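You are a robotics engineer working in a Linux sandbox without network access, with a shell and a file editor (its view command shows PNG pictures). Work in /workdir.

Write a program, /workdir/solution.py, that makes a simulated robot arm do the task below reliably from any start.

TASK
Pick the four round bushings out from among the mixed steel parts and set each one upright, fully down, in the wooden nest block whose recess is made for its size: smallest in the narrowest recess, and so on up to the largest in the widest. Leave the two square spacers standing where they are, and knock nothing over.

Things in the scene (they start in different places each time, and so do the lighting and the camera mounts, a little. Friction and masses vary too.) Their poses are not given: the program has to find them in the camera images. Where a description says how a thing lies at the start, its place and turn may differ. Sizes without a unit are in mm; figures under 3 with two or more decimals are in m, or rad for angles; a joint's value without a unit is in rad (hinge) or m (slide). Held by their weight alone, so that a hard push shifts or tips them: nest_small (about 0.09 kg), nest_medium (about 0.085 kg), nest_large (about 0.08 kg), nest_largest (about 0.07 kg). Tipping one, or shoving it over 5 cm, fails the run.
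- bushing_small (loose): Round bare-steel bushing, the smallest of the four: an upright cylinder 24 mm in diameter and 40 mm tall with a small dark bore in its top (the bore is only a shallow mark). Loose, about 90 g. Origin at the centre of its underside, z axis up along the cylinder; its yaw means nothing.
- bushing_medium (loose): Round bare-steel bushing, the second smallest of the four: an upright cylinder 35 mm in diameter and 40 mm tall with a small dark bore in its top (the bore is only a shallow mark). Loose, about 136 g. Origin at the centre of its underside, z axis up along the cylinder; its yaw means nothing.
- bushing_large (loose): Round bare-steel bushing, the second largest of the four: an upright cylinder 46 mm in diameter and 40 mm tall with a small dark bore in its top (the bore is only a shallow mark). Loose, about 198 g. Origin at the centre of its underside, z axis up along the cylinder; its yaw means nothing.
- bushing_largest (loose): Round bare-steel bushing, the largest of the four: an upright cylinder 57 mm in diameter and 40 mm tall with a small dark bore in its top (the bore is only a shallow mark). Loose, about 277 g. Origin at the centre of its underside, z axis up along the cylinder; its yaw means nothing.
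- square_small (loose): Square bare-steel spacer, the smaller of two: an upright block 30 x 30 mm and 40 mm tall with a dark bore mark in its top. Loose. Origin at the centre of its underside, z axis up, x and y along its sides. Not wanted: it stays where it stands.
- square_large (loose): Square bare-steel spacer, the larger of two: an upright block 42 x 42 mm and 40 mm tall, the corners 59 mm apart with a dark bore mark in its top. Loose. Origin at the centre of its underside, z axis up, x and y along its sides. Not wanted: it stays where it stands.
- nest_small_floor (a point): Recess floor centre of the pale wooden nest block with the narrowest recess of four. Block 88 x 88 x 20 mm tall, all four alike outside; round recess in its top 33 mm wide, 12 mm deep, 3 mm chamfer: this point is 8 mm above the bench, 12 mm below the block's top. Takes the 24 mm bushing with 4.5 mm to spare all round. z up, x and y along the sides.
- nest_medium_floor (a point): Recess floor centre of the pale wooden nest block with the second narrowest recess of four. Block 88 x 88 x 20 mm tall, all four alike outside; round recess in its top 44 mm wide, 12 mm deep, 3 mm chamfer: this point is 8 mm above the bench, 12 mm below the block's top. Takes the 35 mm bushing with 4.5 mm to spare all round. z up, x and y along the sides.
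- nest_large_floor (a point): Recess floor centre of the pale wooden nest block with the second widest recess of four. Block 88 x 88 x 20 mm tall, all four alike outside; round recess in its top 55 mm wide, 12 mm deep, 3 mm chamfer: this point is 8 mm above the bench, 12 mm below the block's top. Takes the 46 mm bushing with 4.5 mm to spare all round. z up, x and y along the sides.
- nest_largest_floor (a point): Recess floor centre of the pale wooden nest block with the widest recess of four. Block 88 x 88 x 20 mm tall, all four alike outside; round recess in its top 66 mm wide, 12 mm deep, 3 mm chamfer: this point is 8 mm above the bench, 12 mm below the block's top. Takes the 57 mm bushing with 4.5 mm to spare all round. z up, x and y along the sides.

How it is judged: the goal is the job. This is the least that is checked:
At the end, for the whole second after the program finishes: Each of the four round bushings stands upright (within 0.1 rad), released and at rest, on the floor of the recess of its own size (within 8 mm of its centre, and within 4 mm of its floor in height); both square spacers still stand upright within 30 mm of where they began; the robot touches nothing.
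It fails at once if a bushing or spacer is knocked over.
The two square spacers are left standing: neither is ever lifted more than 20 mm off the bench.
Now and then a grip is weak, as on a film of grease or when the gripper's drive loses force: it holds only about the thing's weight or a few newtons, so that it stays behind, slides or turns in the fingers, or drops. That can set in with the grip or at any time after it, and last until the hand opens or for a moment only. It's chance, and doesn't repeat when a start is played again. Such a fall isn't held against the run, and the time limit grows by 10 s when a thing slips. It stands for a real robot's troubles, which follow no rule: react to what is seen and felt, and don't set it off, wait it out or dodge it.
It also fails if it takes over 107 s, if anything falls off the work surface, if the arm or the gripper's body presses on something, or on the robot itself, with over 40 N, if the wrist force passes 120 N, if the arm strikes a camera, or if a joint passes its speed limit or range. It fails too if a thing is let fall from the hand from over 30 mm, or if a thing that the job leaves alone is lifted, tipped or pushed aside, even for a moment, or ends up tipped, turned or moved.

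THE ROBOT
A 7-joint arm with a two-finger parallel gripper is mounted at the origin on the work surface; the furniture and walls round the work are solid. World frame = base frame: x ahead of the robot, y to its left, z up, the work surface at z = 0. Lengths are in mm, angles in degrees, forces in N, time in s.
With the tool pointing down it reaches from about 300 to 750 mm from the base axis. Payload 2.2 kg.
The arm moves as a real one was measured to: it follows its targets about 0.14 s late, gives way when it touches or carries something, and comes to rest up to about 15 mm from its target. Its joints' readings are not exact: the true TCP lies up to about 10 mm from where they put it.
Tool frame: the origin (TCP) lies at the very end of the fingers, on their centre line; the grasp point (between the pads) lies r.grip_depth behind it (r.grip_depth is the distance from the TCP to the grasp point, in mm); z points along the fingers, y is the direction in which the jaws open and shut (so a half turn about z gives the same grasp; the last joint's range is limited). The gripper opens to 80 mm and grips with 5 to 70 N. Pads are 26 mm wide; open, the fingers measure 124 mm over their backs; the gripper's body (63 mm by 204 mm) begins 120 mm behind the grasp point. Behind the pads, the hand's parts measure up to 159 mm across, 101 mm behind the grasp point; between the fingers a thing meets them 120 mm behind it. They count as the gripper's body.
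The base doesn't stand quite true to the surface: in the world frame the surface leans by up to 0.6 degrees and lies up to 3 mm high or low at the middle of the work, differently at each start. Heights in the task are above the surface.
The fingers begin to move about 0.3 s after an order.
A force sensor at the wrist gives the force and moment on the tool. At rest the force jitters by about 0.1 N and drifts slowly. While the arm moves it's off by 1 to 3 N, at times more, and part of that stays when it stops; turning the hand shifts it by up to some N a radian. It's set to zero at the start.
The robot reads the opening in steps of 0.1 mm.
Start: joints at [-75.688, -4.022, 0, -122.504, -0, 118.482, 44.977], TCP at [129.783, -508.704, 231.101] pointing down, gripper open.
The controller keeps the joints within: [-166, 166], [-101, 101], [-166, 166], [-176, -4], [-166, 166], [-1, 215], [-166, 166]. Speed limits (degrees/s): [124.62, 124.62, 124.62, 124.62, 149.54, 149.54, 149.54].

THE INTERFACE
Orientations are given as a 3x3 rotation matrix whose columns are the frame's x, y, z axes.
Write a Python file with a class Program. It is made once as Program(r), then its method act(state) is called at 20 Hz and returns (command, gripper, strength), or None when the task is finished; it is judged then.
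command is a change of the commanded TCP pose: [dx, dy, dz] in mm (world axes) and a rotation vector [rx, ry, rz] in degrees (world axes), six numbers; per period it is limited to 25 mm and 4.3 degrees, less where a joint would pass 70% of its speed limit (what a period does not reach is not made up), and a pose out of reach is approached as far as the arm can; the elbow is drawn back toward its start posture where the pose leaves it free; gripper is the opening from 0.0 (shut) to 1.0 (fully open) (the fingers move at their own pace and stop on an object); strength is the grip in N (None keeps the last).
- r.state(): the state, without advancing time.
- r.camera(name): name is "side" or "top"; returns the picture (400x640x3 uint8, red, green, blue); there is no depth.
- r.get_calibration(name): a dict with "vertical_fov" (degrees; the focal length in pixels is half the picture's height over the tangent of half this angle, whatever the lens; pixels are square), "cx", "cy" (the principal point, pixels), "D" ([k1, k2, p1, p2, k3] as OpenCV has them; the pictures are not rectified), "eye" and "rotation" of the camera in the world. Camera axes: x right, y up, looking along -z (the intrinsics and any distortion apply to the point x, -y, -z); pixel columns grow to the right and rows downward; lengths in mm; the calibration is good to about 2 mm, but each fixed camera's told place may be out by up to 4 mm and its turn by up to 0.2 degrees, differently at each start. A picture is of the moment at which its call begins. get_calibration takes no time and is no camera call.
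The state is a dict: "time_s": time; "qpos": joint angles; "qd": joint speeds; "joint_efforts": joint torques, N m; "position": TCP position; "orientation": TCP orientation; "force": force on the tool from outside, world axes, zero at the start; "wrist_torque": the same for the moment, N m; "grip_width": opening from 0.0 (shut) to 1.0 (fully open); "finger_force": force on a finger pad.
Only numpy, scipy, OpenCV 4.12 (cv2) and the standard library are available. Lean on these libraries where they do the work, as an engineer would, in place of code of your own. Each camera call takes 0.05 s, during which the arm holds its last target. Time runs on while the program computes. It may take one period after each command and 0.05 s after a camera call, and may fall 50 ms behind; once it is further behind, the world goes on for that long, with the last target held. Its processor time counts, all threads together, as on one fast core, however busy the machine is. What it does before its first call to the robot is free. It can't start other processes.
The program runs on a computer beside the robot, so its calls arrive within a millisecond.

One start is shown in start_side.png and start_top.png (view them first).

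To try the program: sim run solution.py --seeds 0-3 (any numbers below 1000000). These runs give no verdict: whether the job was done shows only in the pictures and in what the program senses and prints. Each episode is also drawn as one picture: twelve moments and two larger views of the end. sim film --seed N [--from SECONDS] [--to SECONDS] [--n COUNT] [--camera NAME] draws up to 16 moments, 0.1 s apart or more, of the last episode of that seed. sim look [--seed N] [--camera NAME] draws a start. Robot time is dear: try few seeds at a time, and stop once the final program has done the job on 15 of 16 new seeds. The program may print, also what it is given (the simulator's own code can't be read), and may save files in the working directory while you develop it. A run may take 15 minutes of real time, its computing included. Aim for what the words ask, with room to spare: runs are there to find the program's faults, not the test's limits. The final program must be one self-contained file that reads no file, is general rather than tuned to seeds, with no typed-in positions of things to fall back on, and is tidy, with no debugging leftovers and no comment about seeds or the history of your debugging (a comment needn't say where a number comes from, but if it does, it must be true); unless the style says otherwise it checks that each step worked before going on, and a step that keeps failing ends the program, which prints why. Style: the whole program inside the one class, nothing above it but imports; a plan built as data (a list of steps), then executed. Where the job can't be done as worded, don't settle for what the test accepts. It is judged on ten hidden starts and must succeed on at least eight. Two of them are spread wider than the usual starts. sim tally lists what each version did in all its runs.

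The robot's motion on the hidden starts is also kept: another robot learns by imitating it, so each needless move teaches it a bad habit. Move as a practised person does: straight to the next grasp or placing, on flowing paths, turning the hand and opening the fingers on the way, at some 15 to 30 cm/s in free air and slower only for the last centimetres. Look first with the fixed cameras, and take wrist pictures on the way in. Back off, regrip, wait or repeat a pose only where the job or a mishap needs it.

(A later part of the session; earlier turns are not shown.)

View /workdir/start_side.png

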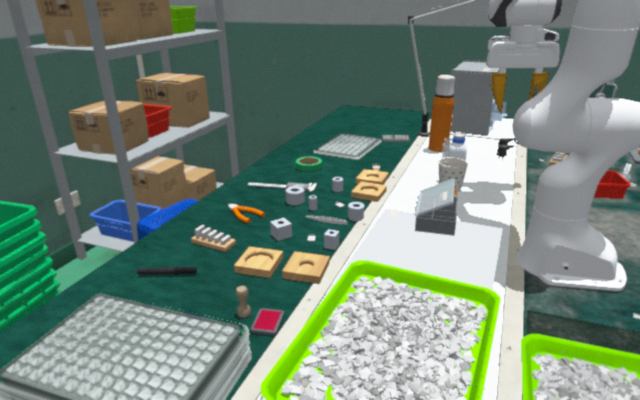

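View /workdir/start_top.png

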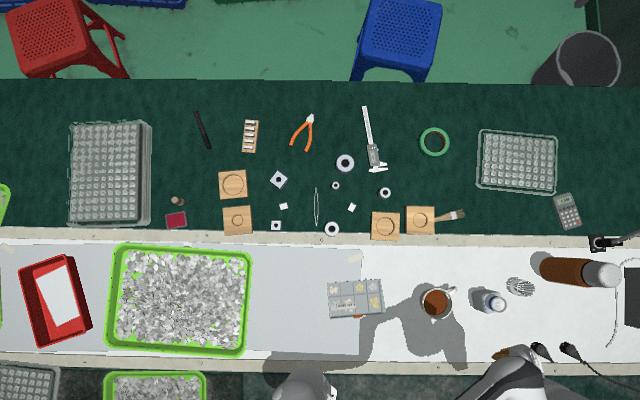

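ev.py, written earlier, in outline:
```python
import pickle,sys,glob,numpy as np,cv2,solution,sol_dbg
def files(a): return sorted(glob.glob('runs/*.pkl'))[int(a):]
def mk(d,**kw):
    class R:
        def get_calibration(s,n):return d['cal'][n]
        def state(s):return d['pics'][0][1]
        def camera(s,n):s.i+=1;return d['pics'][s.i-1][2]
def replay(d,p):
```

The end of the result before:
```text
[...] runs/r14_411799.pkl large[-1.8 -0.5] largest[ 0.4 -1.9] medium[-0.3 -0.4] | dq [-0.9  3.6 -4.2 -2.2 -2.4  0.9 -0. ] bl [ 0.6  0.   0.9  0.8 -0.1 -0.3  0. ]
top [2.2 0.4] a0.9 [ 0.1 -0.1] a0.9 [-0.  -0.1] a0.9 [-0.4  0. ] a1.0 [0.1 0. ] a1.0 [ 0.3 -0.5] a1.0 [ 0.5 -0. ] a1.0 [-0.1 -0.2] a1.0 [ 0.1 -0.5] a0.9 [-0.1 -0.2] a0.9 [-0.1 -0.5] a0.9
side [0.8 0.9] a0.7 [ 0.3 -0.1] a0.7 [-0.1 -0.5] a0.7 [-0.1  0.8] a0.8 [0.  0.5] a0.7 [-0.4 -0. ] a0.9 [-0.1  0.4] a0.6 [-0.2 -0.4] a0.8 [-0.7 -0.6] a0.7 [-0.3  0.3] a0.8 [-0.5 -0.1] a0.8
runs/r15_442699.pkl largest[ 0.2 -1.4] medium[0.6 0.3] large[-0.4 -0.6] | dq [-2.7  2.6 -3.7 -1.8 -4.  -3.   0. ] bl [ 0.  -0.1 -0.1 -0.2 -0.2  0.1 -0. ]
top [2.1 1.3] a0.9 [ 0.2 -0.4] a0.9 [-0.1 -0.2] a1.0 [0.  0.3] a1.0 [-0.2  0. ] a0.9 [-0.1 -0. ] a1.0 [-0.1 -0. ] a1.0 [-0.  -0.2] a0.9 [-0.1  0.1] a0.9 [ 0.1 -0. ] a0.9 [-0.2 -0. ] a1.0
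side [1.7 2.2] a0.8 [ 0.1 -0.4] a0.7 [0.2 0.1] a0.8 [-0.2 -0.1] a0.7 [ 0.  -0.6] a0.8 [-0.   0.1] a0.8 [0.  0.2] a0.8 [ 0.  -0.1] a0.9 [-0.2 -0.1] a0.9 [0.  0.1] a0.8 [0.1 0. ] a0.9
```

```bash
cd /workdir; (cat solution.py devtail.py; echo "RIM=9;FAULTS=['stay','none','drop','stay']"; cat fault.py) > devf.py; sim run devf.py --seeds 8
```

```text
seed 8: ran (25.52 s, 1.43 s of it while the program computed)
  peaks (forces smoothed over 0.04 s; joint_speed as a share of its limit): {'wrist_N': 3.49, 'joint_speed': 0.4}
  printed:
    inject stay small 4.8417
    place bushing_small: it slipped out of the fingers
    10.6 place small bottom-floor [-0.1 -0.9 -0.5] grasp [ 0.1  0.  19.6] yaw -76 sag 0
    15.0 place large bottom-floor [-0.3 -0.6 -0.6] grasp [-0.3 -0.  19.7] yaw -61 sag 0
    inject drop medium 18.8917
    place bushing_medium: it slipped out of the fingers
    find bushing_medium: it is not to be seen standing upright
    find bushing_medium: it is not to be seen standing upright
    find bushing_medium: it is not to be seen standing upright
    find bushing_medium: it is not to be seen standing upright
    Stopped: cannot find bushing_medium
    runs/r16_415527.pkl
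seed 8 drawn, picture: /workdir/pics/film_20_8.png
1 run
```

```bash
cd /workdir; python3 - <<'E'
from ev import *
d=pickle.load(open('runs/r16_415527.pkl','rb'))
cv2.imwrite('z1.png',np.hstack([cv2.resize(d['pics'][k][2][y:y+190,190:450,::-1],None,fx=3.6,fy=3.6,interpolation=cv2.INTER_CUBIC) for k,y in((-1,120),(-2,100))]))
E
```

View /workdir/z1.png

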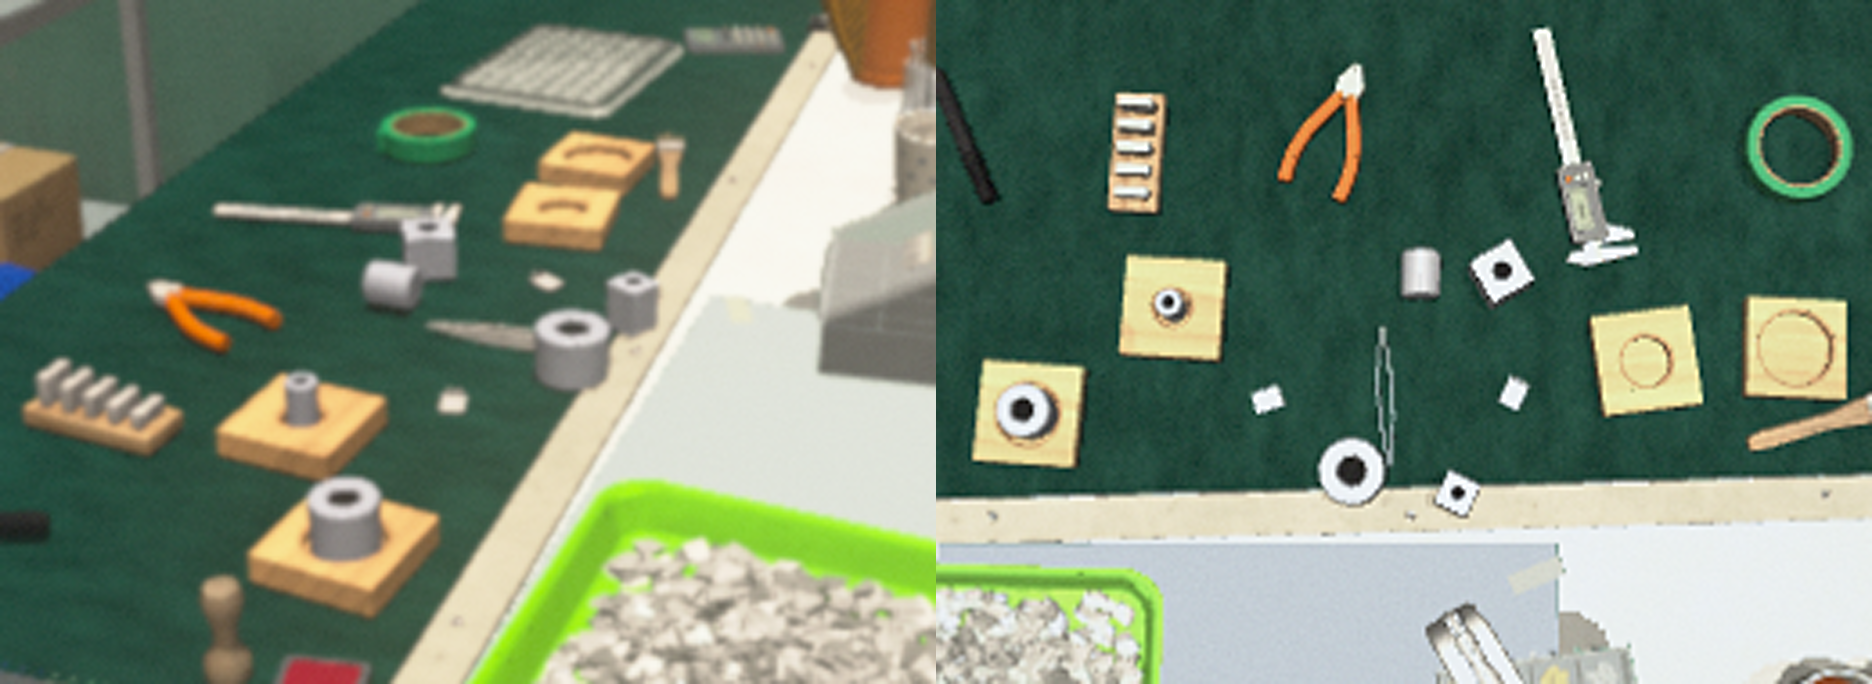

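```bash
cd /workdir; python3 - <<'E'
from ev import *
d=pickle.load(open('runs/r16_415527.pkl','rb'))
for n in solution.Program.BUSHINGS:
    p=mk(d);list(replay(d,p));old=p.xy(n);p.picture=lambda c:d['pics'][-2 if c=='top' else -1][2].astype(np.float32)
    print(n,p.review(n),p.xy(n)-old,p.xy(n)-p.xy(p.NESTS[n]),p.base[n],p.seated,p.leaning)
E
sim run solution.py --seeds 1000-1007
```

```text
bushing_small None [ 27.6 225.2] [-0.4  0.2] 8 {'bushing_small'} set()
bushing_medium it is not to be seen standing upright [-0.  0.] [ 67.1 324.4] 0.0 set() set()
bushing_large None [  8.1 145.6] [ 0.2 -0.9] 8 {'bushing_large'} set()
bushing_largest None [-0.  -0.3] [-101.   399.1] 0 set() set()
seed 1000: ran (27.5 s, 0.25 s of it while the program computed)
  peaks (forces smoothed over 0.04 s; joint_speed as a share of its limit): {'wrist_N': 4.14, 'joint_speed': 0.41}
  printed:
    All four bushings are seated
seed 1001: ran (25.42 s, 0.22 s of it while the program computed)
  peaks (forces smoothed over 0.04 s; joint_speed as a share of its limit): {'wrist_N': 4.62, 'joint_speed': 0.44}
  printed:
    All four bushings are seated
seed 1002: ran (25.27 s, 0.28 s of it while the program computed)
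  peaks (forces smoothed over 0.04 s; joint_speed as a share of its limit): {'wrist_N': 6.63, 'joint_speed': 0.36}
  printed:
    All four bushings are seated
seed 1003: ran (25.82 s, 0.33 s of it while the program computed)
  peaks (forces smoothed over 0.04 s; joint_speed as a share of its limit): {'wrist_N': 3.9, 'joint_speed': 0.43}
  printed:
    All four bushings are seated
seed 1004: ran (27.56 s, 0.16 s of it while the program computed)
  peaks (forces smoothed over 0.04 s; joint_speed as a share of its limit): {'wrist_N': 4.75, 'joint_speed': 0.33}
  printed:
    All four bushings are seated
seed 1005: ran (25.79 s, 0.24 s of it while the program computed)
  peaks (forces smoothed over 0.04 s; joint_speed as a share of its limit): {'wrist_N': 4.03, 'joint_speed': 0.38}
  printed:
    All four bushings are seated
seed 1006: ran (26.62 s, 0.23 s of it while the program computed)
  peaks (forces smoothed over 0.04 s; joint_speed as a share of its limit): {'wrist_N': 4.51, 'joint_speed': 0.34}
  printed:
    All four bushings are seated
seed 1007: ran (24.82 s, 0.22 s of it while the program computed)
  peaks (forces smoothed over 0.04 s; joint_speed as a share of its limit): {'wrist_N': 4.24, 'joint_speed': 0.41}
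  printed:
    All four bushings are seated
seed 1000 drawn, picture: /workdir/pics/film_28_1000.png
seed 1001 drawn, picture: /workdir/pics/film_28_1001.png
seed 1002 drawn, picture: /workdir/pics/film_28_1002.png
seed 1003 drawn, picture: /workdir/pics/film_28_1003.png
seed 1004 drawn, picture: /workdir/pics/film_28_1004.png
seed 1005 drawn, picture: /workdir/pics/film_28_1005.png
seed 1006 drawn, picture: /workdir/pics/film_28_1006.png
seed 1007 drawn, picture: /workdir/pics/film_28_1007.png
8 run
```

```bash
cd /workdir; sim run solution.py --seeds 1008-1015 | grep -v drawn; sim tally | tail -3; cat > ends.py <<'E'
import cv2,glob,numpy as np
for k,R in enumerate((range(1000,1008),range(1008,1016))):
    T=[]
    for s in R:
        a=cv2.imread(glob.glob(f'pics/film_*_{s}.png')[0]);t=np.hstack([a[840:970,140:460],a[820:1040,770:1010][:0].reshape(130,0,3)])
        t=cv2.resize(t,(560,228),interpolation=cv2.INTER_CUBIC);u=cv2.resize(a[820:1040,760:1010],(420,370),interpolation=cv2.INTER_CUBIC)
        t=np.vstack([t,np.zeros((142,560,3),np.uint8)]);cv2.putText(t,str(s),(10,290),0,1,(255,255,255),2);T.append(np.hstack([t,u]))
    cv2.imwrite(f'z{k+1}.png',np.vstack([np.hstack(T[i:i+2]) for i in(0,2,4,6)]))
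E
python3 ends.py
```

View /workdir/z1.png

View /workdir/z2.png

```text
seed 1008: ran (24.73 s, 0.18 s of it while the program computed)
  peaks (forces smoothed over 0.04 s; joint_speed as a share of its limit): {'wrist_N': 4.82, 'joint_speed': 0.29}
  printed:
    All four bushings are seated
seed 1009: ran (24.87 s, 0.23 s of it while the program computed)
  peaks (forces smoothed over 0.04 s; joint_speed as a share of its limit): {'wrist_N': 4.52, 'joint_speed': 0.44}
  printed:
    All four bushings are seated
seed 1010: ran (26.33 s, 0.18 s of it while the program computed)
  peaks (forces smoothed over 0.04 s; joint_speed as a share of its limit): {'wrist_N': 4.7, 'joint_speed': 0.44}
  printed:
    All four bushings are seated
seed 1011: ran (26.09 s, 0.24 s of it while the program computed)
  peaks (forces smoothed over 0.04 s; joint_speed as a share of its limit): {'wrist_N': 4.2, 'joint_speed': 0.44}
  printed:
    All four bushings are seated
seed 1012: ran (26.63 s, 0.28 s of it while the program computed)
  peaks (forces smoothed over 0.04 s; joint_speed as a share of its limit): {'wrist_N': 3.84, 'joint_speed': 0.43}
  printed:
    All four bushings are seated
seed 1013: ran (27.0 s, 0.25 s of it while the program computed)
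  peaks (forces smoothed over 0.04 s; joint_speed as a share of its limit): {'wrist_N': 4.57, 'joint_speed': 0.27}
  printed:
    All four bushings are seated
seed 1014: ran (28.14 s, 0.24 s of it while the program computed)
  peaks (forces smoothed over 0.04 s; joint_speed as a share of its limit): {'wrist_N': 4.82, 'joint_speed': 0.41}
  printed:
    All four bushings are seated
seed 1015: ran (28.2 s, 0.25 s of it while the program computed)
  peaks (forces smoothed over 0.04 s; joint_speed as a share of its limit): {'wrist_N': 4.78, 'joint_speed': 0.29}
  printed:
    All four bushings are seated
8 run
version 8, dev.py: 3 runs, on seeds 37,94,111; peak wrist force 4 N, highest fall 0 mm, largest shift of a thing to be left alone 0 mm
version 9, devf.py: 1 runs, on seeds 8; peak wrist force 4 N, highest fall 38 mm, largest shift of a thing to be left alone 0 mm
version 10, solution.py as it stands: 16 runs, on seeds 1000-1015; peak wrist force 7 N, highest fall 0 mm, largest shift of a thing to be left alone 0 mm
```

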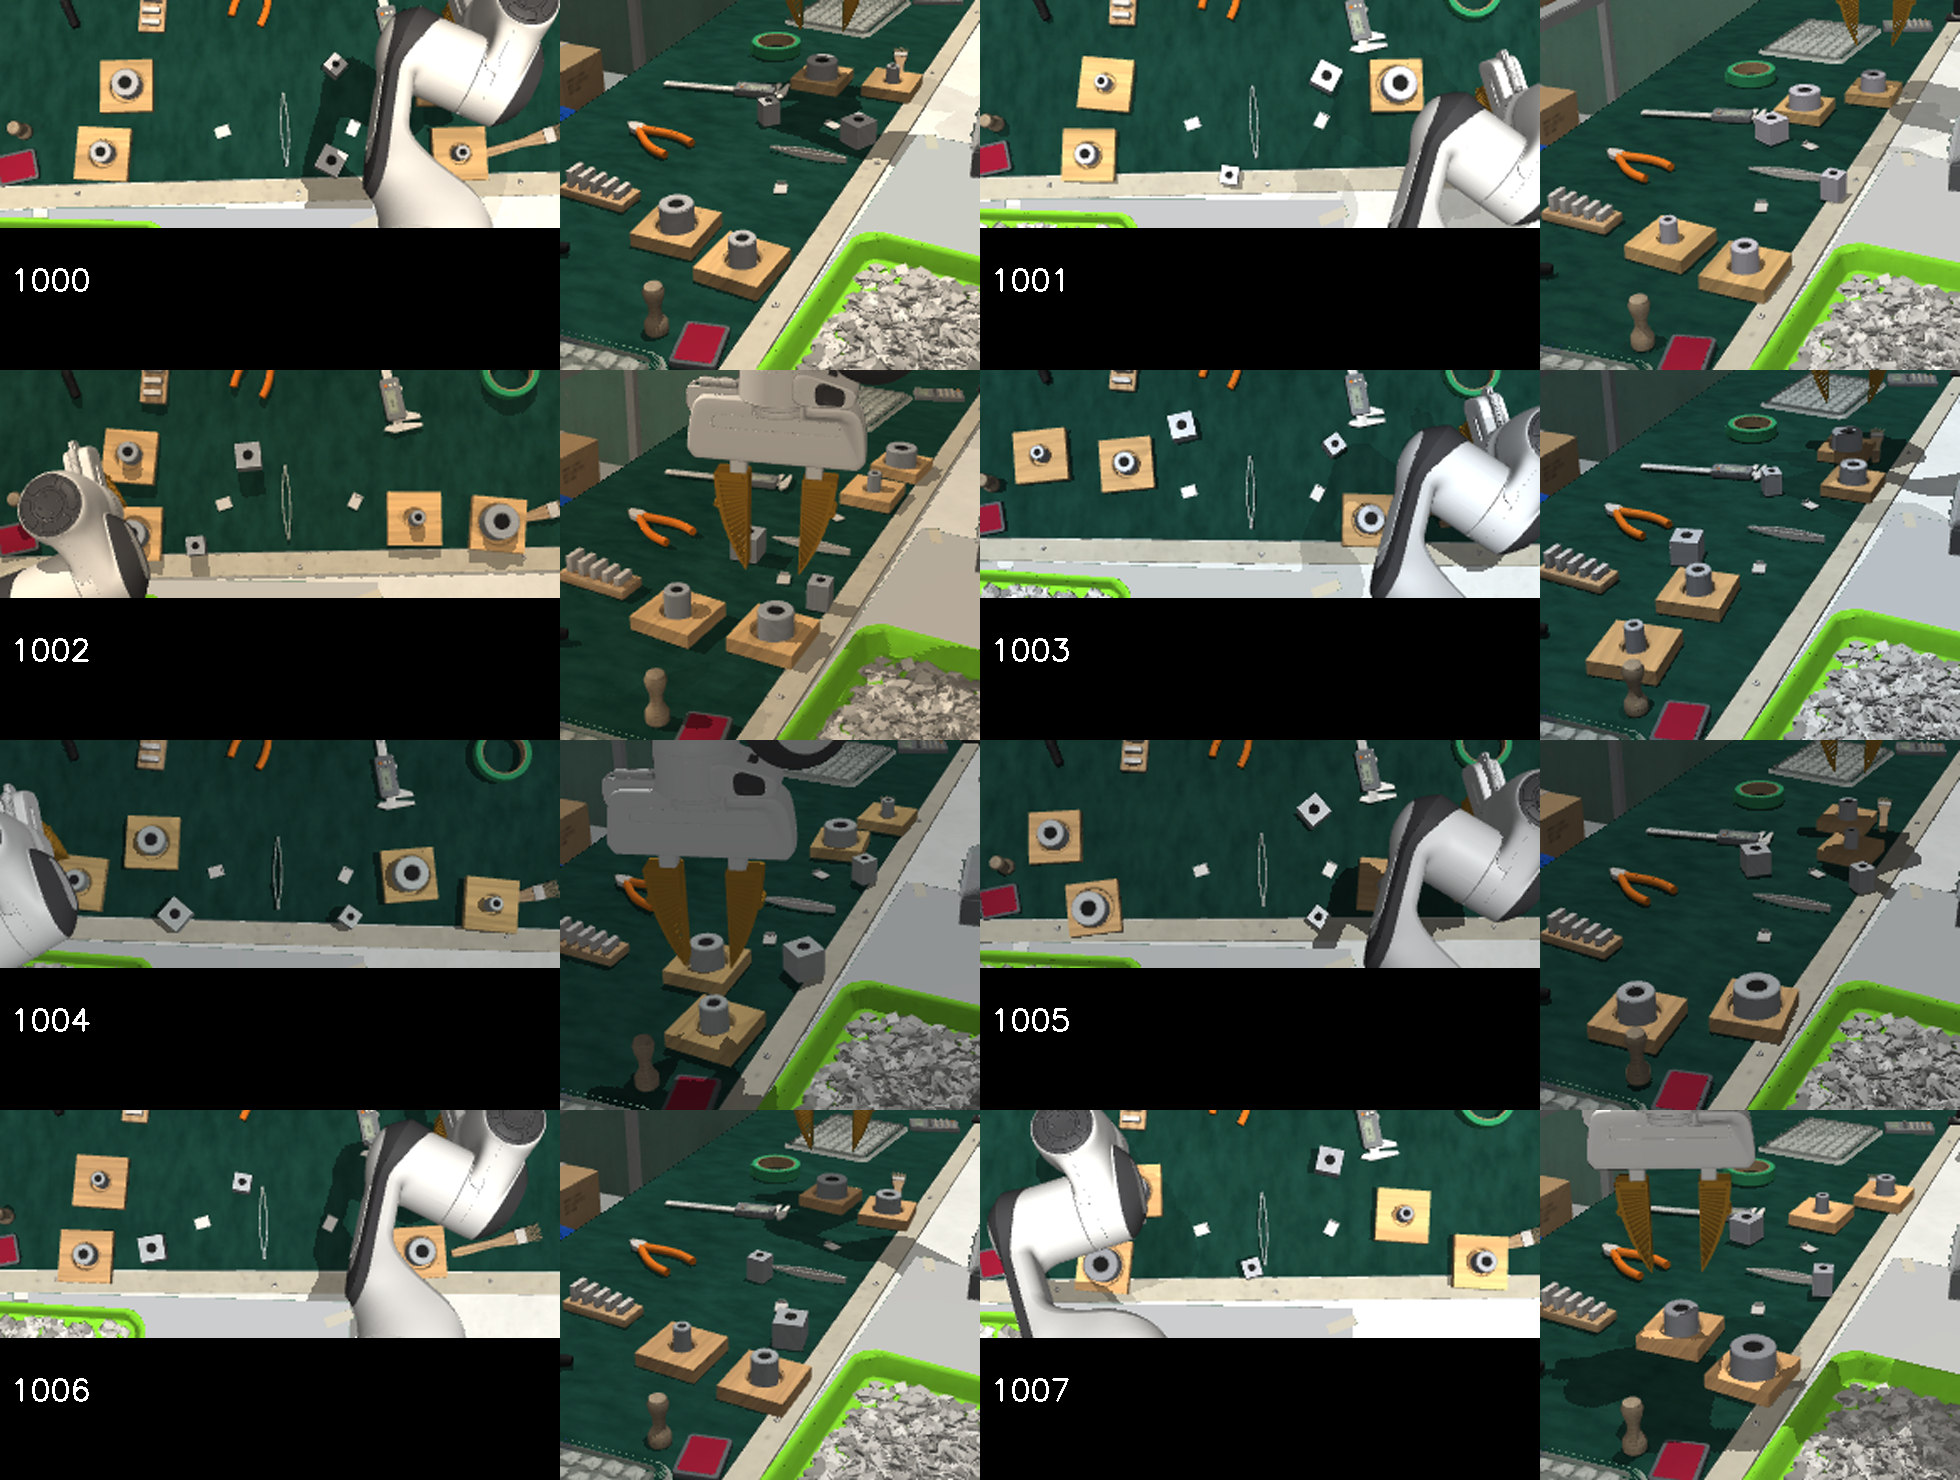

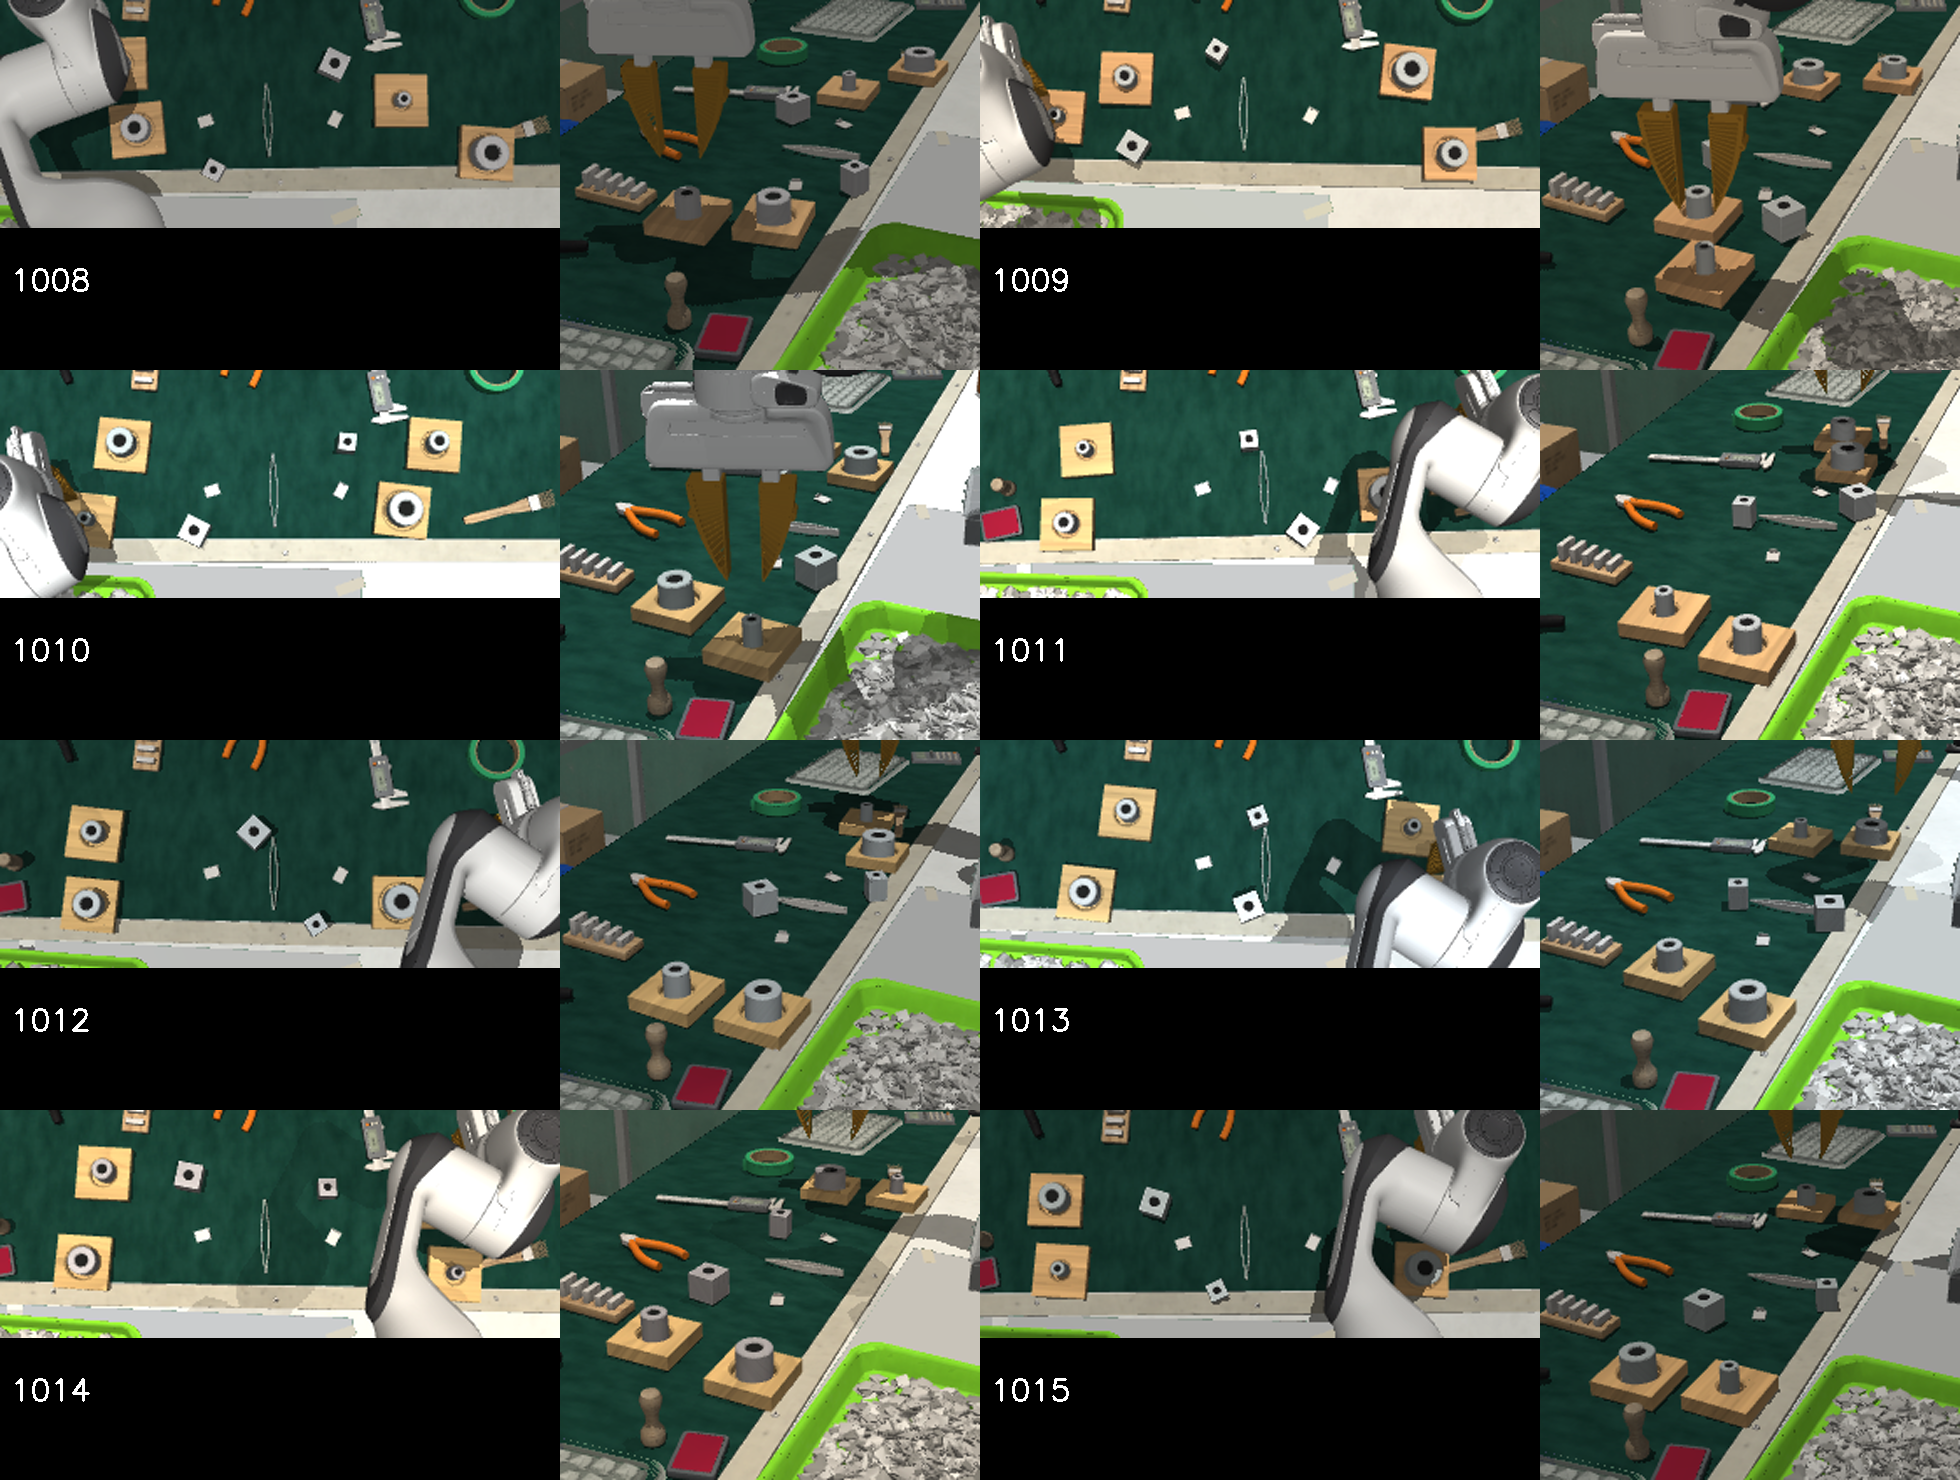

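```bash
cd /workdir; grep -nE "dbg|seed|pickle|open\(|self\.last\b" solution.py; head -12 solution.py; grep -nE "^[a-zA-Z]" solution.py | tail -2; sim tally | tail -1
```

```text
import collections
import itertools

import cv2
import numpy as np
from scipy.interpolate import BPoly
from scipy.optimize import linear_sum_assignment
from scipy.spatial.transform import Rotation


class Program:
    """Sets four round bushings into the nests of their size.
8:from scipy.spatial.transform import Rotation
11:class Program:
version 10, solution.py as it stands: 16 runs, on seeds 1000-1015; peak wrist force 7 N, highest fall 0 mm, largest shift of a thing to be left alone 0 mm
```

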